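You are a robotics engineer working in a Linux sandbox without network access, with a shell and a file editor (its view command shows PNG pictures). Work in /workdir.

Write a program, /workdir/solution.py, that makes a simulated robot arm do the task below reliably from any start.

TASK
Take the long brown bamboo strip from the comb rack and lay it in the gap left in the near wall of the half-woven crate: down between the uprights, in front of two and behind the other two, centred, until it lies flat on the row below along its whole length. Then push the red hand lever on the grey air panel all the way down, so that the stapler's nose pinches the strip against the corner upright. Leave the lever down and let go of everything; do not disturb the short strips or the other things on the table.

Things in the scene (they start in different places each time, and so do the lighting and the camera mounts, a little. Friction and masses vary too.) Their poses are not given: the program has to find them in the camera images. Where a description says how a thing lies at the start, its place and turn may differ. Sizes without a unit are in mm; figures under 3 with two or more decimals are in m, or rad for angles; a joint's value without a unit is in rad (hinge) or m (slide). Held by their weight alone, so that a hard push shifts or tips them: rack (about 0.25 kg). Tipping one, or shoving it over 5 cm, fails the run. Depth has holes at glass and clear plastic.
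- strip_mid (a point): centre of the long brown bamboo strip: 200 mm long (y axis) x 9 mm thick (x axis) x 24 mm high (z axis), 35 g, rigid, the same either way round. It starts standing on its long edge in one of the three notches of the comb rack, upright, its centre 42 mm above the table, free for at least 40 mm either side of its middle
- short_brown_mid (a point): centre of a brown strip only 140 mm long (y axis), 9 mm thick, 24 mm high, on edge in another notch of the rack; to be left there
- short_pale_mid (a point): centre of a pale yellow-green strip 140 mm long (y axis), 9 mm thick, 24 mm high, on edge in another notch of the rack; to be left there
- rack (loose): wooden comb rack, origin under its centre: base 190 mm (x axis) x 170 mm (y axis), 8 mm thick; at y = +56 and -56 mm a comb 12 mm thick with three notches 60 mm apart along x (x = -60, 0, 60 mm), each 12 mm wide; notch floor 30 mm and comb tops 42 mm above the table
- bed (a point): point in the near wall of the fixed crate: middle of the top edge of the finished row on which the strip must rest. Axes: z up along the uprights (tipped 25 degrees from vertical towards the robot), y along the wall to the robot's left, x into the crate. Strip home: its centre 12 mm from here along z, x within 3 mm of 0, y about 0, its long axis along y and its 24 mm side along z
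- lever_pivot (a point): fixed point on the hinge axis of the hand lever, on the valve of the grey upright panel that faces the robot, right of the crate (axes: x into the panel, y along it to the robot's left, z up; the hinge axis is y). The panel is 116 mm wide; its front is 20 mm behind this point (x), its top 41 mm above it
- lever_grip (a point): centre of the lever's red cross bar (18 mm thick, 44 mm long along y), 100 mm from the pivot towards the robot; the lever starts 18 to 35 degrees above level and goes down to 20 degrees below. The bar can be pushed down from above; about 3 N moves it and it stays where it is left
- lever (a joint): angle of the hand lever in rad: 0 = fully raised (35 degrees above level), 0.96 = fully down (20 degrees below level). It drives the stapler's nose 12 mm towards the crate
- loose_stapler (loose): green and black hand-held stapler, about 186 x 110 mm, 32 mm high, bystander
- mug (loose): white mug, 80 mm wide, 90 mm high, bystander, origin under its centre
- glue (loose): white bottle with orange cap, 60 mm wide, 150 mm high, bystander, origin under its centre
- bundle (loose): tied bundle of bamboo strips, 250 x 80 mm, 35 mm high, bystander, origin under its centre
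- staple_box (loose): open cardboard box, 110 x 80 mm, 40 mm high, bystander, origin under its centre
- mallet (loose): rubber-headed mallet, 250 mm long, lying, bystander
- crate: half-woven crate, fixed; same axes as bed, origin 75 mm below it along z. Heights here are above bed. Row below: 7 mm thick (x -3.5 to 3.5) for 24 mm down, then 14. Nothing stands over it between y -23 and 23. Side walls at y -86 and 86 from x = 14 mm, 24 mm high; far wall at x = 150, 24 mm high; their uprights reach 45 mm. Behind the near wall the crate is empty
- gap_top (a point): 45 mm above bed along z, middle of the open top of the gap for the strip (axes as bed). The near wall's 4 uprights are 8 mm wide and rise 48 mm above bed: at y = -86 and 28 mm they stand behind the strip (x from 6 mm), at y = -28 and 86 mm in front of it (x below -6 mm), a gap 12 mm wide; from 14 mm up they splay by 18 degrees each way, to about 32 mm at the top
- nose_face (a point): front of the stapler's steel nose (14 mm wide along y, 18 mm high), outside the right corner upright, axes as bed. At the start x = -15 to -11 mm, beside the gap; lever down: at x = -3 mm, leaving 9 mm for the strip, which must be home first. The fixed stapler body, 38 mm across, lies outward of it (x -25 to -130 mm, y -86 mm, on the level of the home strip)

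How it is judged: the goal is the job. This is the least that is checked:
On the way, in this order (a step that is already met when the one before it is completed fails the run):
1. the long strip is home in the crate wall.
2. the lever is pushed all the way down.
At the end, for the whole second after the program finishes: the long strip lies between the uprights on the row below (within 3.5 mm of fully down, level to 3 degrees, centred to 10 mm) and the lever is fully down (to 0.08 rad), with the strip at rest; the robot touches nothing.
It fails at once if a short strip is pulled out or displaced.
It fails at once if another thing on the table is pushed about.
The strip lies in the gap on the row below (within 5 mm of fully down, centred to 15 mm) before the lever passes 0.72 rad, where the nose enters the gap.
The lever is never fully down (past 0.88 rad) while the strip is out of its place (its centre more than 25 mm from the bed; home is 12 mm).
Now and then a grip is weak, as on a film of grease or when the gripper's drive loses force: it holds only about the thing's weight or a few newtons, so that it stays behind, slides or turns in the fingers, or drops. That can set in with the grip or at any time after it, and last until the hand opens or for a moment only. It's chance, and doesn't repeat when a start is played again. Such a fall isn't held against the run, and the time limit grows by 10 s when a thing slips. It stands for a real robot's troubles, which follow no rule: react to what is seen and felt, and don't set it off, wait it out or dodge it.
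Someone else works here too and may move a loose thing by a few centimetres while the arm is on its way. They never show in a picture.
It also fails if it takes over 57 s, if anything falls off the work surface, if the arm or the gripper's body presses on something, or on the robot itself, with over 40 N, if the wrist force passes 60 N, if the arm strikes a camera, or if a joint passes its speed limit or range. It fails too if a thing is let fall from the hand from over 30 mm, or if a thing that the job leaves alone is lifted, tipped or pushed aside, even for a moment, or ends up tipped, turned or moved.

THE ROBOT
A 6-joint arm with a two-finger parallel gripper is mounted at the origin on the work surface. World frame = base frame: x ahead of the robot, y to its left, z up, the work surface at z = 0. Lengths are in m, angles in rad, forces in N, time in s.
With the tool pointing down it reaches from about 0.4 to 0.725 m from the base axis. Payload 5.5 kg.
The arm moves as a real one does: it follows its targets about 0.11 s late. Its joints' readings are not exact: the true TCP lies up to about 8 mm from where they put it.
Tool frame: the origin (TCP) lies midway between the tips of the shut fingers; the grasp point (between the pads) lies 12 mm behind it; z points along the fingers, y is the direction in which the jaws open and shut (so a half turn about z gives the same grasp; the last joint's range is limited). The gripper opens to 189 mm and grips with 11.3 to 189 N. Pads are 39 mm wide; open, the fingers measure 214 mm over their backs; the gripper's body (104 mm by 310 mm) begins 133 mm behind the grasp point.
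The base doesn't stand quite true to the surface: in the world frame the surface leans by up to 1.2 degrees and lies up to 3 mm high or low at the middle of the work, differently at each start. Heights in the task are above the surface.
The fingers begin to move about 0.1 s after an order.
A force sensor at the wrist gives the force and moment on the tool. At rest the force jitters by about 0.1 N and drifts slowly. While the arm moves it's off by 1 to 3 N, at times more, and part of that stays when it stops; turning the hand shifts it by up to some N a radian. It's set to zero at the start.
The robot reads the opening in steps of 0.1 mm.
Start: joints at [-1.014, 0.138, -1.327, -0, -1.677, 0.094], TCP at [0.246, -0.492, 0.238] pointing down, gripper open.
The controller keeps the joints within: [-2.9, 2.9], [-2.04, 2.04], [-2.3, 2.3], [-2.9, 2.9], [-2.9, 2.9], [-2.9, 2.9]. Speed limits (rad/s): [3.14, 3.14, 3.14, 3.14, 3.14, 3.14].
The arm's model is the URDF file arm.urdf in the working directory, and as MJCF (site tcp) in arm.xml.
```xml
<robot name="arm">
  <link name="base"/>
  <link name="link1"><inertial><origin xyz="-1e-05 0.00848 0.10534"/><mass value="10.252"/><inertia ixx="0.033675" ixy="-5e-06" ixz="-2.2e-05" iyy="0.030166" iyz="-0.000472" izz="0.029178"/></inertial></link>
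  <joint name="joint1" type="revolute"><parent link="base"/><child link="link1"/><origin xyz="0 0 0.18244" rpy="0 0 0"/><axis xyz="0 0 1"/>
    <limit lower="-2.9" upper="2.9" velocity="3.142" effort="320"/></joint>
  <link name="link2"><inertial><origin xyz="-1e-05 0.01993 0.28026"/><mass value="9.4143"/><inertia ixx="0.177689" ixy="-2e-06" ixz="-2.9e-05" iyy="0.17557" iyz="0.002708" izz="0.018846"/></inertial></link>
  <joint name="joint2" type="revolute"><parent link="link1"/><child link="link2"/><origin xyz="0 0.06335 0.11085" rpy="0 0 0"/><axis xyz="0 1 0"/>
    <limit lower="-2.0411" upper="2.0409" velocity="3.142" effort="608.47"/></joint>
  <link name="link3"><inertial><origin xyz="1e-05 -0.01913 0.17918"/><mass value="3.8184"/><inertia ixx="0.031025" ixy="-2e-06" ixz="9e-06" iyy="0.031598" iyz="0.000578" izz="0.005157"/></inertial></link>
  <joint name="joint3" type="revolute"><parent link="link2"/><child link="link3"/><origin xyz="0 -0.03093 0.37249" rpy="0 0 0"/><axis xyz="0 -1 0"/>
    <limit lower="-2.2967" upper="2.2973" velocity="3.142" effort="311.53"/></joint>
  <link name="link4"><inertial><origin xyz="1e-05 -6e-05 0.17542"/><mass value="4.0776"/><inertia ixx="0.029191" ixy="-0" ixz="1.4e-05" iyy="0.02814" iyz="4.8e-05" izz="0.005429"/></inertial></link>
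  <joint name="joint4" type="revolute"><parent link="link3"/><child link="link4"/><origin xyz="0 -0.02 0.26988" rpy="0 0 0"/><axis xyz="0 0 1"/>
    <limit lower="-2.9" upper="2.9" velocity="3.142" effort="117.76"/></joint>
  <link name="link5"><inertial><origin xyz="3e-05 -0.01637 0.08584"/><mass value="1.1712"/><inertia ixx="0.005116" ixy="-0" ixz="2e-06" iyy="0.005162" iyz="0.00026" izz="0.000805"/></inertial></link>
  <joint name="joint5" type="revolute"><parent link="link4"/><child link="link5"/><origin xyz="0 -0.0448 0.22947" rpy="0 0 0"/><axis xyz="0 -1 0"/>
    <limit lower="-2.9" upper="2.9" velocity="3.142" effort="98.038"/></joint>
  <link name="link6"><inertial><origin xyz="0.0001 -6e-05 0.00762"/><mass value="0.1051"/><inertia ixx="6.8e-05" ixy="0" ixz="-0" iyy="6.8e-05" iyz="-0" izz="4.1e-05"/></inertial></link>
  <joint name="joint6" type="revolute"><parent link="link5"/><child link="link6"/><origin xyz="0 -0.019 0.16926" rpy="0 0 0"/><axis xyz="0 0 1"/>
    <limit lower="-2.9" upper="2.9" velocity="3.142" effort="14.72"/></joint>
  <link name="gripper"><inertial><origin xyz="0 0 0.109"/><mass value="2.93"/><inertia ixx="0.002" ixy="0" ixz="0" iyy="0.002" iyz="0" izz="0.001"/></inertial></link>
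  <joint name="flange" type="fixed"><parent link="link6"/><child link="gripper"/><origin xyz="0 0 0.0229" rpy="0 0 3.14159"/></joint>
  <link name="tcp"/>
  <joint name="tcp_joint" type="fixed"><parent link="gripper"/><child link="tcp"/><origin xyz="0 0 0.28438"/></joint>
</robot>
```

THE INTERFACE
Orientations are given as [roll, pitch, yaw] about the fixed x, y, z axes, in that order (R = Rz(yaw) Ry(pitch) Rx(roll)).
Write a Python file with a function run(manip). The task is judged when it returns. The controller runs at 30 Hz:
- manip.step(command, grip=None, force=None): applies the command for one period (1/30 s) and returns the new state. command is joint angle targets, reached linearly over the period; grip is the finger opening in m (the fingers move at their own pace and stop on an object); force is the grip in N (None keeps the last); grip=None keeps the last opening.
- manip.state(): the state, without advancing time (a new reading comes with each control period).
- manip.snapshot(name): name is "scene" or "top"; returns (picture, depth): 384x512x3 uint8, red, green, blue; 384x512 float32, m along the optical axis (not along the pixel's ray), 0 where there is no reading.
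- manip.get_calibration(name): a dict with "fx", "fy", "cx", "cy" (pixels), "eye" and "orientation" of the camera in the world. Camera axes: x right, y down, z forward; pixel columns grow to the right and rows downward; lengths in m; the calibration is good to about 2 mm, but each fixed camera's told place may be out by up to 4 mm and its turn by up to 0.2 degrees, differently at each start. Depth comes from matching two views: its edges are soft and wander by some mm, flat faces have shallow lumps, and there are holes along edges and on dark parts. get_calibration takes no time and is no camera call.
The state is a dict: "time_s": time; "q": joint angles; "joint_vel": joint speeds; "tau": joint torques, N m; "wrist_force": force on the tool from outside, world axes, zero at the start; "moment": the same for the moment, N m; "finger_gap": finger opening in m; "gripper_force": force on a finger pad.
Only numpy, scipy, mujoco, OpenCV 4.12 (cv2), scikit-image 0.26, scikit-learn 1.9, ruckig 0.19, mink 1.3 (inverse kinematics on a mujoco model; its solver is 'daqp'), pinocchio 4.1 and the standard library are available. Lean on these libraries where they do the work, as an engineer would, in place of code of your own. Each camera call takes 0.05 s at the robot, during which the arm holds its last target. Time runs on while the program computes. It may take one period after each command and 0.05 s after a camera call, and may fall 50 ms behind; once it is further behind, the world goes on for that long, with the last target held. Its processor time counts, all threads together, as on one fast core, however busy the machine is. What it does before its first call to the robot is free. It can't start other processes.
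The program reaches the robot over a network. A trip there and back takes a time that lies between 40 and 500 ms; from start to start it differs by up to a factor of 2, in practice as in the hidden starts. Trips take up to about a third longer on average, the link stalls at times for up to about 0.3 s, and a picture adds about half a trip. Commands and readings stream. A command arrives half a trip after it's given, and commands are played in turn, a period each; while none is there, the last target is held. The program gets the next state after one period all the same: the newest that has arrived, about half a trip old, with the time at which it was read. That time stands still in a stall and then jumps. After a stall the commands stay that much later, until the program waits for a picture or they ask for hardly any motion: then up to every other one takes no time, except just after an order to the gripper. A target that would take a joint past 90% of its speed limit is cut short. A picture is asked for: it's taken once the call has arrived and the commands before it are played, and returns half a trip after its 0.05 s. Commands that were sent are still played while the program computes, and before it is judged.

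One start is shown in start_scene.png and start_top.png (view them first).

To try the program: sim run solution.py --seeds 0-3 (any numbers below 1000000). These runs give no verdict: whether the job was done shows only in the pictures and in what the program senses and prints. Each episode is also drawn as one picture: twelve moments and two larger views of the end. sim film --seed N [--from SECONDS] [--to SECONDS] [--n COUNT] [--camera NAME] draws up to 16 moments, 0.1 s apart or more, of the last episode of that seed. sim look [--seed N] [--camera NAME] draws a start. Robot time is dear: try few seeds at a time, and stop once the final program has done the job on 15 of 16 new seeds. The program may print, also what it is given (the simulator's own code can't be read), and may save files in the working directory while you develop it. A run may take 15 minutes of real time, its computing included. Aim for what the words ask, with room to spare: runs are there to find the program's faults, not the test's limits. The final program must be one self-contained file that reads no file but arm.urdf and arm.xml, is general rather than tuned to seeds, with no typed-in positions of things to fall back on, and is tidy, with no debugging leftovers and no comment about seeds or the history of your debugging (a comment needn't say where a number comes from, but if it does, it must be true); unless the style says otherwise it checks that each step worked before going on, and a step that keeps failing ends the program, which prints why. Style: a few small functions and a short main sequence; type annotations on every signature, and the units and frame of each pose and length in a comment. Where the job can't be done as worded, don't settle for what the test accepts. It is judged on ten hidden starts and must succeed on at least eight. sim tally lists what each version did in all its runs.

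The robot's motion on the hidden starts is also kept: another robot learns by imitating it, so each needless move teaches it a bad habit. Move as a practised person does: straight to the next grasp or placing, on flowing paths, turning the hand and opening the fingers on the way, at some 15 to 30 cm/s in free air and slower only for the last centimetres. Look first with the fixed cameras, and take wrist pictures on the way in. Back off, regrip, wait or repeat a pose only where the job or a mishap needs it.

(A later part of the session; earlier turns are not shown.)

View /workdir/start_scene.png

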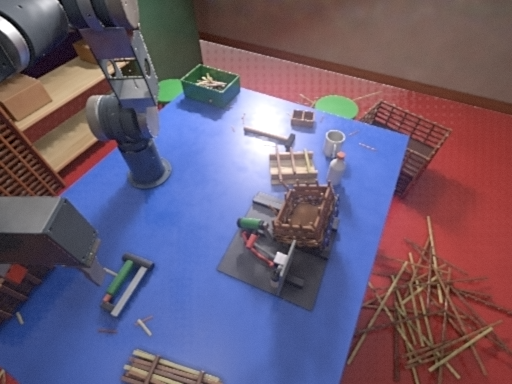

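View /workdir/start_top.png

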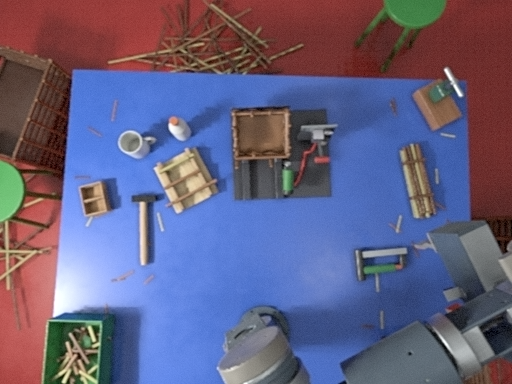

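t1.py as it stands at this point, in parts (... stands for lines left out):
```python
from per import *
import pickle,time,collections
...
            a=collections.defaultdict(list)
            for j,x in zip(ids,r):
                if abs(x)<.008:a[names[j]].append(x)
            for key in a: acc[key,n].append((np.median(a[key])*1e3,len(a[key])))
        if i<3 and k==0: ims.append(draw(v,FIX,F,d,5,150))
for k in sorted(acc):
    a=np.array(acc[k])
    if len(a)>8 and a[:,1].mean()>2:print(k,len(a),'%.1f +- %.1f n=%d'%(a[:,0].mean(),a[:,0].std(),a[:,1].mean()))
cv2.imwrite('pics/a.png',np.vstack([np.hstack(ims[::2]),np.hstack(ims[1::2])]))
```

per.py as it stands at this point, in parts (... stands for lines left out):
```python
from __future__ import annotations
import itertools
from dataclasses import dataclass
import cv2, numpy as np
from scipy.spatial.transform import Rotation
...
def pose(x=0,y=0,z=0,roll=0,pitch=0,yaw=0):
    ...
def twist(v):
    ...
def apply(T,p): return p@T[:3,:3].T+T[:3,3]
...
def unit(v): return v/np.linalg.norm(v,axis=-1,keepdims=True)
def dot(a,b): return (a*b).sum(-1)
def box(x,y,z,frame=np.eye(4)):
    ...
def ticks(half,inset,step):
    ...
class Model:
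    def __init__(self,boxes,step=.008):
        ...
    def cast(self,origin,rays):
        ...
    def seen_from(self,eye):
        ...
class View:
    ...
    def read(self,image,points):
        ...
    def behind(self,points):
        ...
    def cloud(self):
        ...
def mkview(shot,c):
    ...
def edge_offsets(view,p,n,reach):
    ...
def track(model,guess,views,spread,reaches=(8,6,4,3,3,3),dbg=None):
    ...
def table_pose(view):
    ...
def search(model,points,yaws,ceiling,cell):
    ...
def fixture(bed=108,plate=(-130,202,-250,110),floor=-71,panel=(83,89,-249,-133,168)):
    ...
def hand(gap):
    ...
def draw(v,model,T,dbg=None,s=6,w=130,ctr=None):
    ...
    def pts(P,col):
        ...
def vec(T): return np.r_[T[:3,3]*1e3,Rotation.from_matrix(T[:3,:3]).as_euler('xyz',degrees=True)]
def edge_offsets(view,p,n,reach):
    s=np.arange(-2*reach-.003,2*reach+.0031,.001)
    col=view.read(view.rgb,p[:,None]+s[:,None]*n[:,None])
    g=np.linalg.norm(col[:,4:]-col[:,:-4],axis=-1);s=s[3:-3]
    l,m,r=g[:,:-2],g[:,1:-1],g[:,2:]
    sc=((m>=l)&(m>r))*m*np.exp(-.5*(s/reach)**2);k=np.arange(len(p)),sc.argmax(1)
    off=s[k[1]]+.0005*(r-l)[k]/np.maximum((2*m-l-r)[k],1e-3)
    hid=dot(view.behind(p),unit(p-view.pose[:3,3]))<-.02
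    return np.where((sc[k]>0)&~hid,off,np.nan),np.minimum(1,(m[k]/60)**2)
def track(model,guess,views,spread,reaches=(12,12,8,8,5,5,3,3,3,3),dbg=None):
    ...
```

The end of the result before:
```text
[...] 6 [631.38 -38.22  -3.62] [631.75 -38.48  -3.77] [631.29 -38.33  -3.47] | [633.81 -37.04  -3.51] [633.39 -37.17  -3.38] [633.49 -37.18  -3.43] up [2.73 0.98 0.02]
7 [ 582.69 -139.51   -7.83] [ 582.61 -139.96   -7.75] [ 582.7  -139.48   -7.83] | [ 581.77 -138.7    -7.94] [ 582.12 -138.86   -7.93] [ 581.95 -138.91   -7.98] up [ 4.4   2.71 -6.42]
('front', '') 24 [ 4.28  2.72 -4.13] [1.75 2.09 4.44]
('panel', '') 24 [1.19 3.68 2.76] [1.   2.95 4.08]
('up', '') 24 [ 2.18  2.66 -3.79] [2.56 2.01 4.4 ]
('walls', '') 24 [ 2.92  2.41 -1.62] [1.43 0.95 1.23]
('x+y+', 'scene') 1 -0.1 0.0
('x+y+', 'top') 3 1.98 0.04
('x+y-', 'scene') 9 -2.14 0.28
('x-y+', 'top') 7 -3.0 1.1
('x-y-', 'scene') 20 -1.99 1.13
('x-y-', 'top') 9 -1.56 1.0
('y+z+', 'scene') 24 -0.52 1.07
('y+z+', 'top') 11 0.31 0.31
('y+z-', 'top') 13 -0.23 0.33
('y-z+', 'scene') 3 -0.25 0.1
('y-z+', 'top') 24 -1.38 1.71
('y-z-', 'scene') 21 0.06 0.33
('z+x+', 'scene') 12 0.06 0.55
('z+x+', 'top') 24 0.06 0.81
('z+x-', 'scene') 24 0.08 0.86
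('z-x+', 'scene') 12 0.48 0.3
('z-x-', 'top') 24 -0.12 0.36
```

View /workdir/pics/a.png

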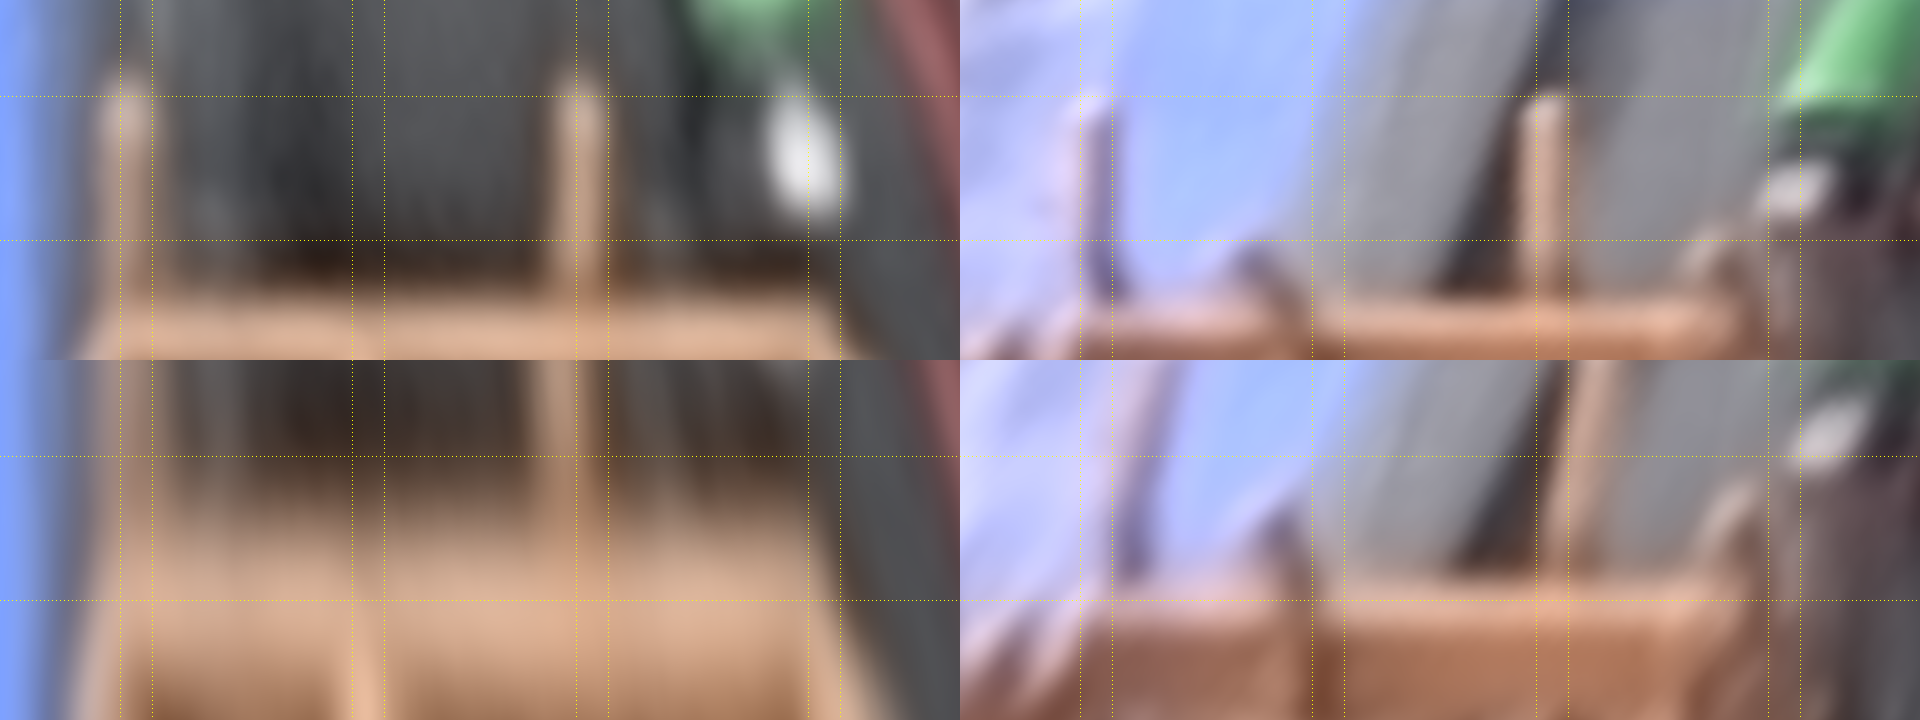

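```bash
cd /workdir; cat > t3.py <<'E'
from per import *
import pickle
V=pickle.load(open('data/V.pkl','rb'))[::3]
B=fixture(plate=(-131,201,-250,110)).boxes;PL=Model(B[:1]+B[6:],.02)
for c in(0,1):
    ims=[draw(v[c],PL,np.eye(4),None,5,140+c*20) for v in V[:6]]
    cv2.imwrite('pics/%s.png'%'ab'[c],np.vstack([np.hstack(ims[:3]),np.hstack(ims[3:])]))
E
python3 t3.py
```

View /workdir/pics/a.png

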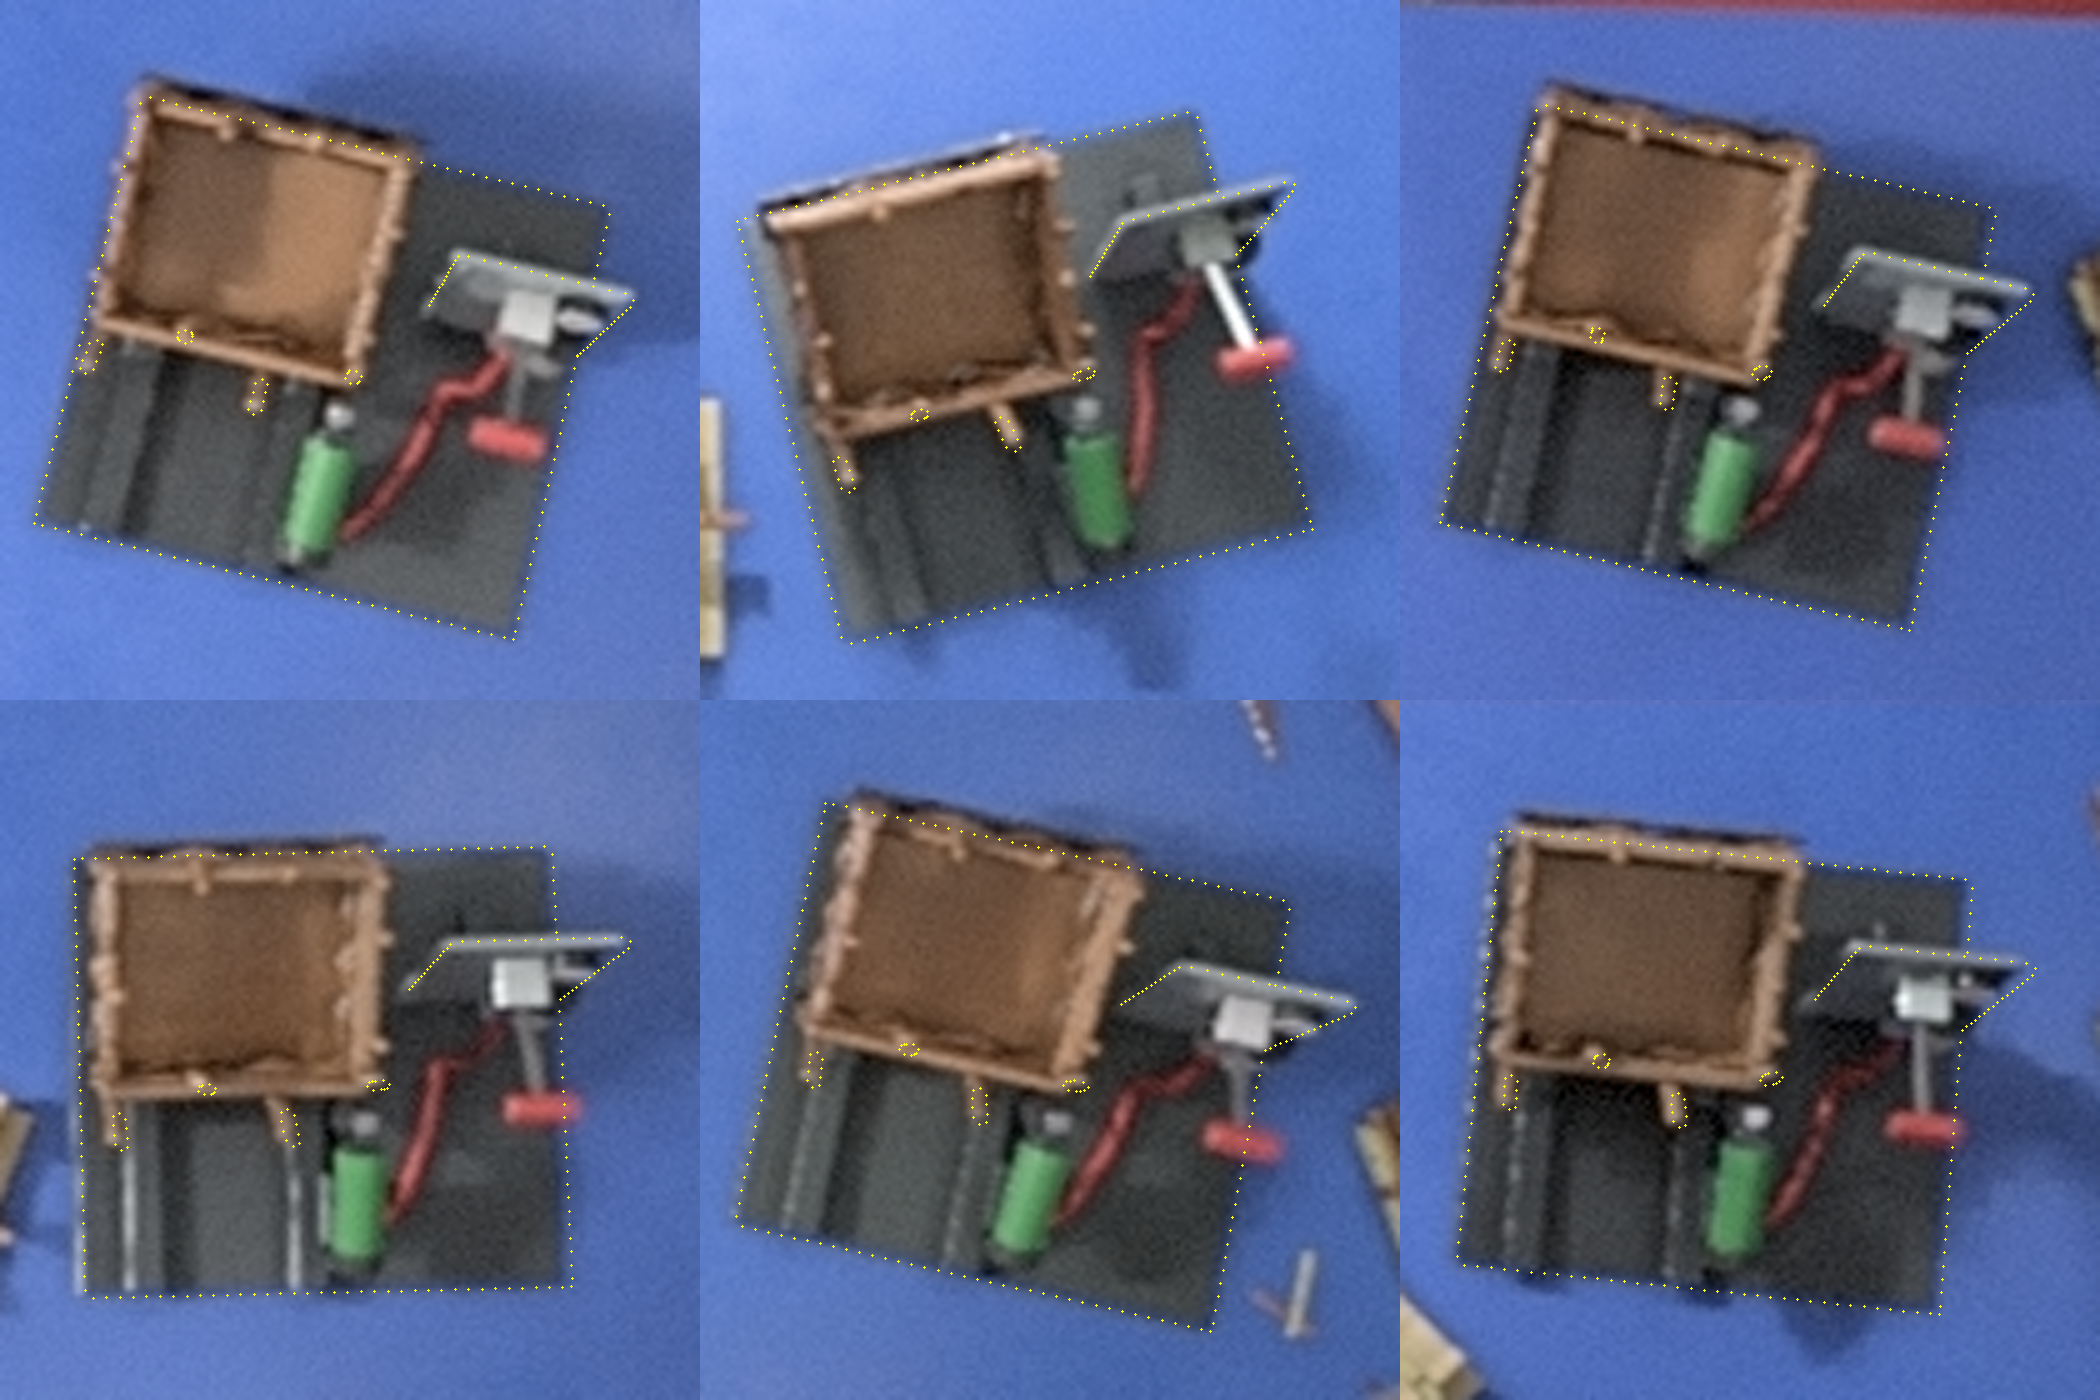

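```bash
cd /workdir; sed -i 's/g=np.linalg.norm(col\[:,4:\]-col\[:,:-4\],axis=-1);s=s\[3:-3\]/g=np.linalg.norm((col[:,4:]-col[:,:-4])@MIX,axis=-1);s=s[3:-3]/; s/(m\[k\]\/60)/(m[k]\/25)/' per.py; cat >> per.py <<'E'
import os
MIX=np.eye(3)-(1-float(os.environ.get('LUMA',.2)))/3
E
cat > t4.py <<'E'
from per import *
import pickle,time,collections
np.set_printoptions(precision=2,suppress=True,linewidth=170)
cv2.setNumThreads(1)
V=pickle.load(open('data/V.pkl','rb'));vs=[v for p in V for v in p]
for v in vs: v.pose=pose(-.003,-.0024)@v.pose
B=fixture(bed=105,plate=(-134,198,-252,107),floor=-67,panel=(81,87,-248,-132,168)).boxes
groups=dict(plate=[0],floor=[1],walls=[2,3,4,5],panel=[6],up=[7,8,9,10])
for it in range(5):
    M=Model([B[0],B[6]]+B[7:],.01);Fl=Model([B[1]],.01);M.faces=np.r_[M.faces,Fl.faces];M.fid+=[('fl','z')]*len(Fl.faces);M.boxes=B
    acc=collections.defaultdict(list)
    for i,v in enumerate(vs):
        d={};F=track(M,np.eye(4),[v],[.02,.02,0,0,0,.1],dbg=d);v.pose=inv(F)@v.pose
        for ids,names,r in((d['ids'][0],M.fid,d['rd']),(d['ids'][1],M.eid,d['re'])):
            a=collections.defaultdict(list)
            for j,x in zip(ids,r):
                if abs(x)<.008:a[names[j]].append(x)
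            for key in a: acc[str(key),i%2].append((np.median(a[key])*1e3,len(a[key])))
    for nm,g in groups.items():
        m=Model([B[i] for i in g]);m.boxes=B
        if nm=='plate':continue
        if nm=='floor':m.edges=m.edges[:1]
        T=track(m,np.eye(4),vs,[.01,.01,.01,0,0,0] if nm!='floor' else [0,0,.01,0,0,0],(6,5,4,4,3,3,3))
        for i in g:B[i]=(T@B[i][0],B[i][1])
        print(nm,vec(T)[:3],np.mean([vec(B[i][0])[:3] for i in (g if nm!='walls' else [2])],0),end=' ')
    print()
print('up nominal',np.mean([vec(b[0])[:3] for b in fixture(bed=105).boxes[7:]],0))
for k in sorted(acc):
    a=np.array(acc[k])
    if len(a)>8 and a[:,1].mean()>3:print(k,len(a),'%.1f +- %.1f n=%d'%(a[:,0].mean(),a[:,0].std(),a[:,1].mean()))
pickle.dump(V,open('data/V2.pkl','wb'))
BED=B[2][0]@pose(z=.012)
rows=[]
for fr in (BED@pose(-.006,0,.014,pitch=-np.radians(18)),BED@pose(.006,0,.014,pitch=np.radians(18))):
  for c in(0,1):
    Z,Y=np.meshgrid(np.arange(.06,-.03,-.00025),np.arange(.12,-.12,-.00025),indexing='ij');P=apply(fr,np.dstack([Y*0,Y,Z]))
    im=np.clip(np.mean([v[c].read(v[c].rgb,P) for v in V],0)*1.4,0,255).astype('u1')[...,::-1].copy()
    for y in(-90,-82,-32,-24,24,32,82,90):im[::4,(120-y)*4]=0,255,255
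    for z in(0,36):im[(60-z)*4,::4]=0,255,255
    rows.append(im)
A=Model(B,.01)
cv2.imwrite('pics/a.png',np.vstack([np.hstack(rows[:2]),np.hstack(rows[2:]),np.hstack([draw(V[k][1],A,np.eye(4),None,10,96,(.03,0,.11)) for k in(3,12)])]))
E
OMP_NUM_THREADS=1 python3 t4.py
```

View /workdir/pics/a.png

```text
floor [ 0.   -0.    0.99] [97.98 -0.   73.34] walls [-0.39 -0.78  1.76] [ 4.68 -0.78 95.89] panel [ 0.42 -0.    1.48] [  84.42 -190.     87.48] up [ 0.07 -0.01  1.64] [-12.76  -0.01 134.14] 
floor [ 0.   -0.    0.04] [97.98 -0.   73.38] walls [-0.11  0.13  0.08] [ 4.57 -0.64 95.97] panel [0.14 0.1  0.67] [  84.56 -189.91   88.15] up [ 0.   -0.02  0.34] [-12.76  -0.03 134.48] 
floor [ 0.   -0.   -0.02] [97.98 -0.   73.36] walls [0.01 0.05 0.05] [ 4.57 -0.59 96.02] panel [0.09 0.08 0.41] [  84.64 -189.83   88.56] up [ 0.05 -0.01  0.12] [-12.71  -0.04 134.6 ] 
floor [ 0.   -0.   -0.01] [97.98 -0.   73.35] walls [0.03 0.04 0.01] [ 4.6  -0.55 96.03] panel [0.06 0.04 0.23] [  84.7  -189.79   88.8 ] up [0.05 0.   0.05] [-12.66  -0.04 134.64] 
floor [ 0. -0. -0.] [97.98 -0.   73.35] walls [ 0.02  0.01 -0.  ] [ 4.62 -0.54 96.03] panel [0.03 0.03 0.13] [  84.73 -189.76   88.93] up [ 0.02 -0.01  0.07] [-12.64  -0.04 134.71] 
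up nominal [-12.82   0.   132.5 ]
("('fl', 'z')", 0) 24 -0.2 +- 0.6 n=177
("('fl', 'z')", 1) 24 0.5 +- 0.5 n=80
("(0, 'y+z+')", 0) 12 -0.3 +- 0.5 n=58
("(0, 'y+z+')", 1) 20 -0.1 +- 1.8 n=11
("(0, 'y+z-')", 0) 12 -0.2 +- 0.6 n=63
("(0, 'y-z+')", 0) 24 -0.7 +- 0.7 n=27
("(0, 'y-z-')", 1) 21 0.0 +- 0.3 n=50
("(0, 'z+')", 0) 24 -0.1 +- 0.3 n=433
("(0, 'z+')", 1) 24 -0.0 +- 0.2 n=460
("(0, 'z+x+')", 0) 20 -0.4 +- 1.9 n=14
("(0, 'z+x+')", 1) 9 0.1 +- 0.3 n=50
("(0, 'z+x-')", 1) 24 -0.5 +- 0.3 n=45
("(0, 'z-x+')", 1) 15 0.0 +- 0.3 n=36
("(0, 'z-x-')", 0) 24 -0.1 +- 0.2 n=61
("(1, 'x+y+')", 0) 24 0.4 +- 0.7 n=8
("(1, 'x+y+')", 1) 21 0.0 +- 1.1 n=10
("(1, 'x-y-')", 0) 24 0.0 +- 0.9 n=12
("(1, 'x-y-')", 1) 21 0.3 +- 0.5 n=5
("(1, 'z+')", 1) 21 -5.1 +- 0.7 n=5
("(1, 'z+x+')", 0) 24 0.1 +- 0.3 n=22
("(1, 'z+x-')", 1) 24 0.3 +- 0.2 n=17
("(2, 'x-y-')", 0) 24 1.0 +- 1.3 n=7
("(3, 'x+y+')", 1) 22 0.5 +- 0.4 n=5
("(3, 'x+y-')", 0) 18 2.0 +- 0.9 n=5
("(3, 'x-y+')", 0) 21 0.6 +- 0.9 n=5
("(3, 'x-y-')", 1) 17 -0.6 +- 0.7 n=4
("(4, 'x+y+')", 0) 17 1.0 +- 1.2 n=6
("(4, 'x+y+')", 1) 24 -1.3 +- 1.3 n=4
("(4, 'x-y-')", 0) 10 -0.9 +- 1.3 n=3
("(4, 'x-y-')", 1) 21 -1.1 +- 1.4 n=4
("(5, 'x+y+')", 0) 9 2.8 +- 1.4 n=6
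("(5, 'x+y+')", 1) 24 -0.3 +- 2.0 n=5
("(5, 'x+y-')", 0) 9 1.4 +- 2.0 n=5
("(5, 'x-y+')", 0) 15 0.9 +- 1.4 n=5
("(5, 'x-y-')", 1) 24 1.1 +- 1.2 n=6
```

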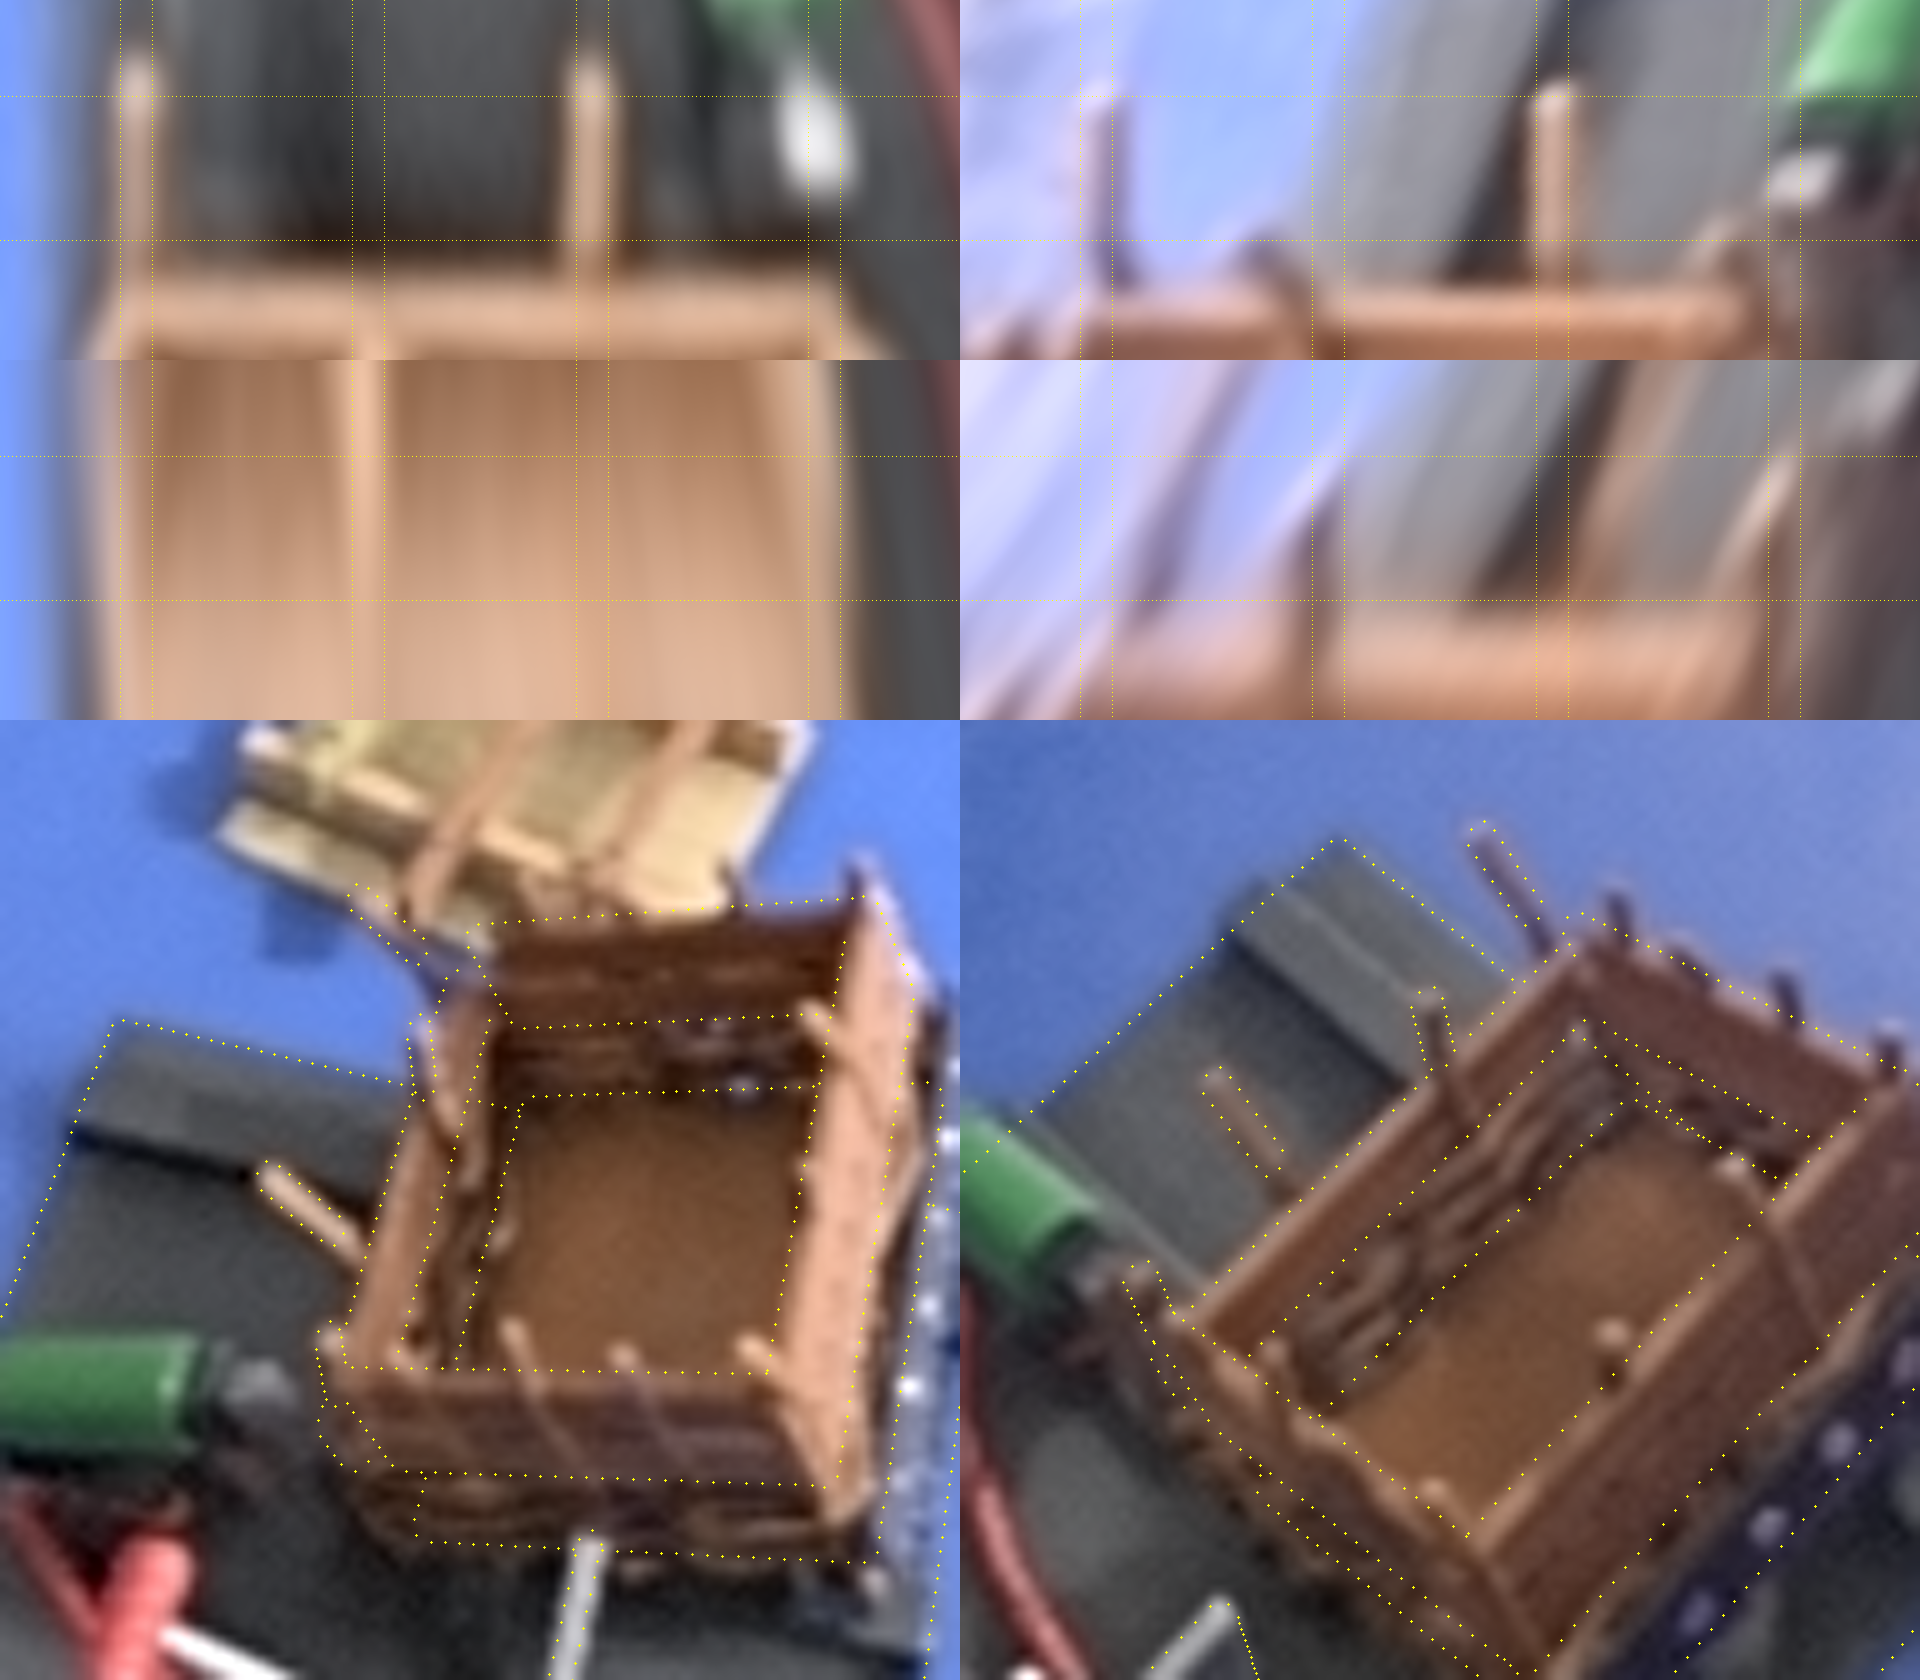

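```bash
cd /workdir; cat > t5.py <<'E'
from per import *
import pickle,time
np.set_printoptions(precision=2,suppress=True,linewidth=190)
V=pickle.load(open('data/V2.pkl','rb'));ims=[]
def pts(vs):
    p=np.vstack([v.cloud().reshape(-1,3) for v in vs]);return p[(abs(p[:,0]+.1)<.4)&(abs(p[:,1])<.7)]
Y=np.radians(np.arange(-90,90,5))
def support(model,T,vs):
    out=[]
    for v in vs:
        p=apply(T,np.c_[np.zeros(48),np.linspace(-.094,.094,48),np.full(48,.012)]);out.append(dot(v.behind(p),unit(p-v.pose[:3,3])))
    return np.concatenate(out)
for i,vs in enumerate(V):
    if i%3==2: continue
    r=[]
    for w in([vs[0]],[vs[1]],vs):
        t=time.time();sc,R0=search(RACK,pts(w),Y,.075,.006);t=time.time()-t;d={}
        R=track(RACK,R0,w,[.02,.02,0,0,0,.1],(8,8,5,5,3,3,3),dbg=d);r.append((round(float(sc),2),vec(R)[[0,1,5]]))
        if i%3==0 and len(w)==1: ims.append(draw(w[0],RACK,R,d,5,96))
    ys=np.arange(-.02,.0201,.002);S=np.array([[np.nanmean(np.clip(support(STRIP,R@pose(x,y,.042),vs[:1]),0,.05)) for y in ys] for x in(-.06,0,.06)])
    a,b=np.unravel_index(S.argmin(),S.shape);G=R@pose(a*.06-.06,ys[b],.042)
    print(i//3,*[x for y in r for x in y],round(t,2),S.min(1)*1e3,round(ys[b]*1e3),*[vec(inv(R)@track(STRIP,G,w,[.001,.01,0,0,0,.01],(8,8,5,5,3,3,3)))[[0,1]] for w in([vs[0]],[vs[1]])])
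cv2.imwrite('pics/a.png',np.vstack([np.hstack(ims[k:k+4]) for k in range(0,16,4)]))
H=pickle.load(open('data/hand.pkl','rb'));D=pickle.load(open('data/s0.pkl','rb'));ims=[]
base=V[0][0].pose@inv(mkview(D['top'][0],D['cal']['top']).pose)
for s in H['shots'][5:]:
    for k in(0,1):
        vs=[mkview(s[n][k],H['cal'][n]) for n in('top','scene')]
        for v,w in zip(vs,V[k]):v.pose=w.pose
        M=hand(s['s']['finger_gap']*1e3);G=base@s['T']
        for w in([vs[0]],[vs[1]],vs):
            d={};T=track(M,G,w,[.01]*3+[.008]*3,dbg=d);print(vec(inv(G)@T),d['sd']*1e3)
            if k==0 and len(w)==1: ims.append(draw(w[0],M,T,d,5,190))
        if s is H['shots'][6]:
          for w in([vs[1]],vs):
            sc,R0=search(RACK,pts(w),Y,.075,.006);print('rack',sc,vec(track(RACK,R0,w,[.02,.02,0,0,0,.1],(8,8,5,5,3,3,3)))[[0,1,5]])
cv2.imwrite('pics/b.png',np.vstack([np.hstack(ims[k:k+2]) for k in (0,2)]))
E
OMP_NUM_THREADS=1 python3 t5.py
```

View /workdir/pics/a.png

```text
0 0.86 [-204.45  308.88   13.3 ] 0.61 [-202.7   308.53   13.71] 0.84 [-204.26  308.73   13.21] 0.06 [18.7  17.86 12.06] 2 [59.99  1.44] [60.94  6.43]
0 0.94 [-205.05  308.73   13.22] 0.57 [-202.61  309.34   13.76] 0.85 [-204.95  308.73   13.18] 0.05 [19.95 18.44  9.8 ] -4 [59.95  0.99] [59.06 -6.66]
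1 0.9 [-10.73 260.01 -12.73] 0.51 [ -8.77 262.41 -13.74] 0.75 [-10.23 260.61 -13.08] 0.05 [20.77 11.69 18.93] 2 [ 0.18 -5.01] [ 0.61 -2.48]
1 0.84 [-10.58 260.03 -12.69] 0.49 [ -8.73 262.23 -13.94] 0.71 [-10.15 260.52 -13.03] 0.05 [20.66 12.04 19.44] -2 [ 0.1  -5.12] [ 0.65 -3.98]
2 1.0 [-156.02  374.03   -9.29] 0.53 [-155.34  375.45   -9.84] 0.85 [-155.89  374.64   -9.56] 0.05 [13.94 23.25 18.54] -4 [-60.13   1.89] [-59.96   4.18]
2 0.98 [-155.98  374.27   -9.43] 0.52 [-156.42  371.42   -8.66] 0.85 [-155.86  374.71   -9.61] 0.05 [13.59 21.87 17.92] 6 [-60.07   2.22] [-59.9    4.55]
3 0.83 [-53.82 256.44 -23.15] 0.56 [-54.18 255.39 -23.71] 0.76 [-53.94 256.1  -23.21] 0.05 [22.12 12.09 21.22] 2 [ 0.11 -5.4 ] [-0.63 -5.78]
3 0.88 [-53.45 255.96 -23.17] 0.56 [-54.36 255.09 -23.96] 0.73 [-53.69 255.79 -23.25] 0.05 [22.44  9.86 20.57] 2 [ 0.18 -6.26] [-0.97 -5.5 ]
4 0.83 [-268.11  411.39  -11.26] 0.52 [-269.85  409.82  -11.24] 0.75 [-268.73  410.49  -11.37] 0.05 [ 9.21 21.45 22.01] 4 [-61.09   1.66] [-60.6  -0.1]
4 0.81 [-268.58  411.29  -11.3 ] 0.5 [-269.59  409.6   -11.19] 0.71 [-268.86  410.5   -11.38] 0.05 [ 9.53 21.92 23.67] 10 [-61.52   1.96] [-59.97   2.  ]
5 0.86 [-238.56  201.13  -39.69] 0.64 [-237.96  203.75  -40.24] 0.83 [-238.41  201.86  -39.88] 0.05 [20.05  9.89 20.91] 12 [0.25 7.45] [-0.67  7.74]
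5 0.88 [-238.34  200.87  -39.76] 0.73 [-238.08  203.38  -40.25] 0.86 [-238.28  201.72  -39.97] 0.05 [17.83 13.98 20.96] 8 [0.32 6.97] [-0.9   7.86]
6 0.87 [-95.01 372.26  22.46] 0.67 [-92.18 374.4   22.36] 0.87 [-94.24 372.92  22.55] 0.05 [ 9.38 19.2  21.01] 0 [-60.7    0.83] [-58.62   3.73]
6 0.89 [-96.03 372.12  22.53] 0.69 [-92.14 373.6   22.74] 0.89 [-95.11 372.53  22.77] 0.06 [ 9.95 19.04 19.96] -2 [-60.7    0.68] [-58.13  -6.14]
7 1.03 [-157.13  297.91    4.32] 0.65 [-155.37  299.53    3.39] 0.92 [-156.8   298.36    4.13] 0.05 [21.11 10.75 16.66] -2 [0.24 0.87] [0.91 5.05]
7 0.94 [-156.91  298.04    4.28] 0.63 [-156.01  299.35    3.3 ] 0.89 [-156.61  298.34    4.06] 0.05 [22.18  9.14 19.86] 6 [0.32 0.96] [0.31 5.35]
[ 0.18 -8.44 -1.89  0.06  0.08  0.6 ] [0.76 1.15 0.59 5.55 3.39 1.73]
[-2.81 -8.73 -1.4   0.24 -0.4   1.05] [0.56 0.44 0.23 1.83 2.55 1.72]
[-1.93 -8.77 -1.58  0.22 -0.24  0.97] [0.48 0.4  0.2  1.68 2.15 1.25]
[ 0.41 -7.81 -1.86  0.08  0.06  0.49] [0.77 1.15 0.6  5.51 3.42 1.74]
[-2.95 -8.15 -1.26  0.21 -0.4   1.05] [0.55 0.44 0.23 1.85 2.52 1.73]
[-1.96 -8.18 -1.52  0.19 -0.25  0.96] [0.48 0.4  0.2  1.7  2.17 1.29]
[-3.38 -8.58 -4.61  0.13 -0.91  0.37] [0.69 0.45 0.3  2.03 3.21 2.12]
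[ -2.51 -11.45  -4.77   0.3   -0.5    0.82] [0.73 0.33 0.22 1.71 3.28 2.11]
[ -3.93 -10.32  -4.65   0.28  -0.89   0.69] [0.5  0.27 0.18 1.3  2.32 1.51]
rack 0.49707767 [-203.81  307.71   13.72]
rack 0.50969267 [-204.35  307.91   13.41]
[-3.4  -7.94 -4.75  0.19 -0.92  0.3 ] [0.69 0.47 0.3  2.07 3.21 2.11]
[ -2.5  -11.39  -4.55   0.27  -0.37   0.74] [0.79 0.32 0.22 1.67 3.53 2.1 ]
[ -3.93 -10.22  -4.54   0.35  -0.8    0.71] [0.51 0.27 0.18 1.31 2.36 1.51]
rack 0.45018697 [-203.77  308.05   13.94]
rack 0.5040789 [-204.77  307.89   13.36]
```

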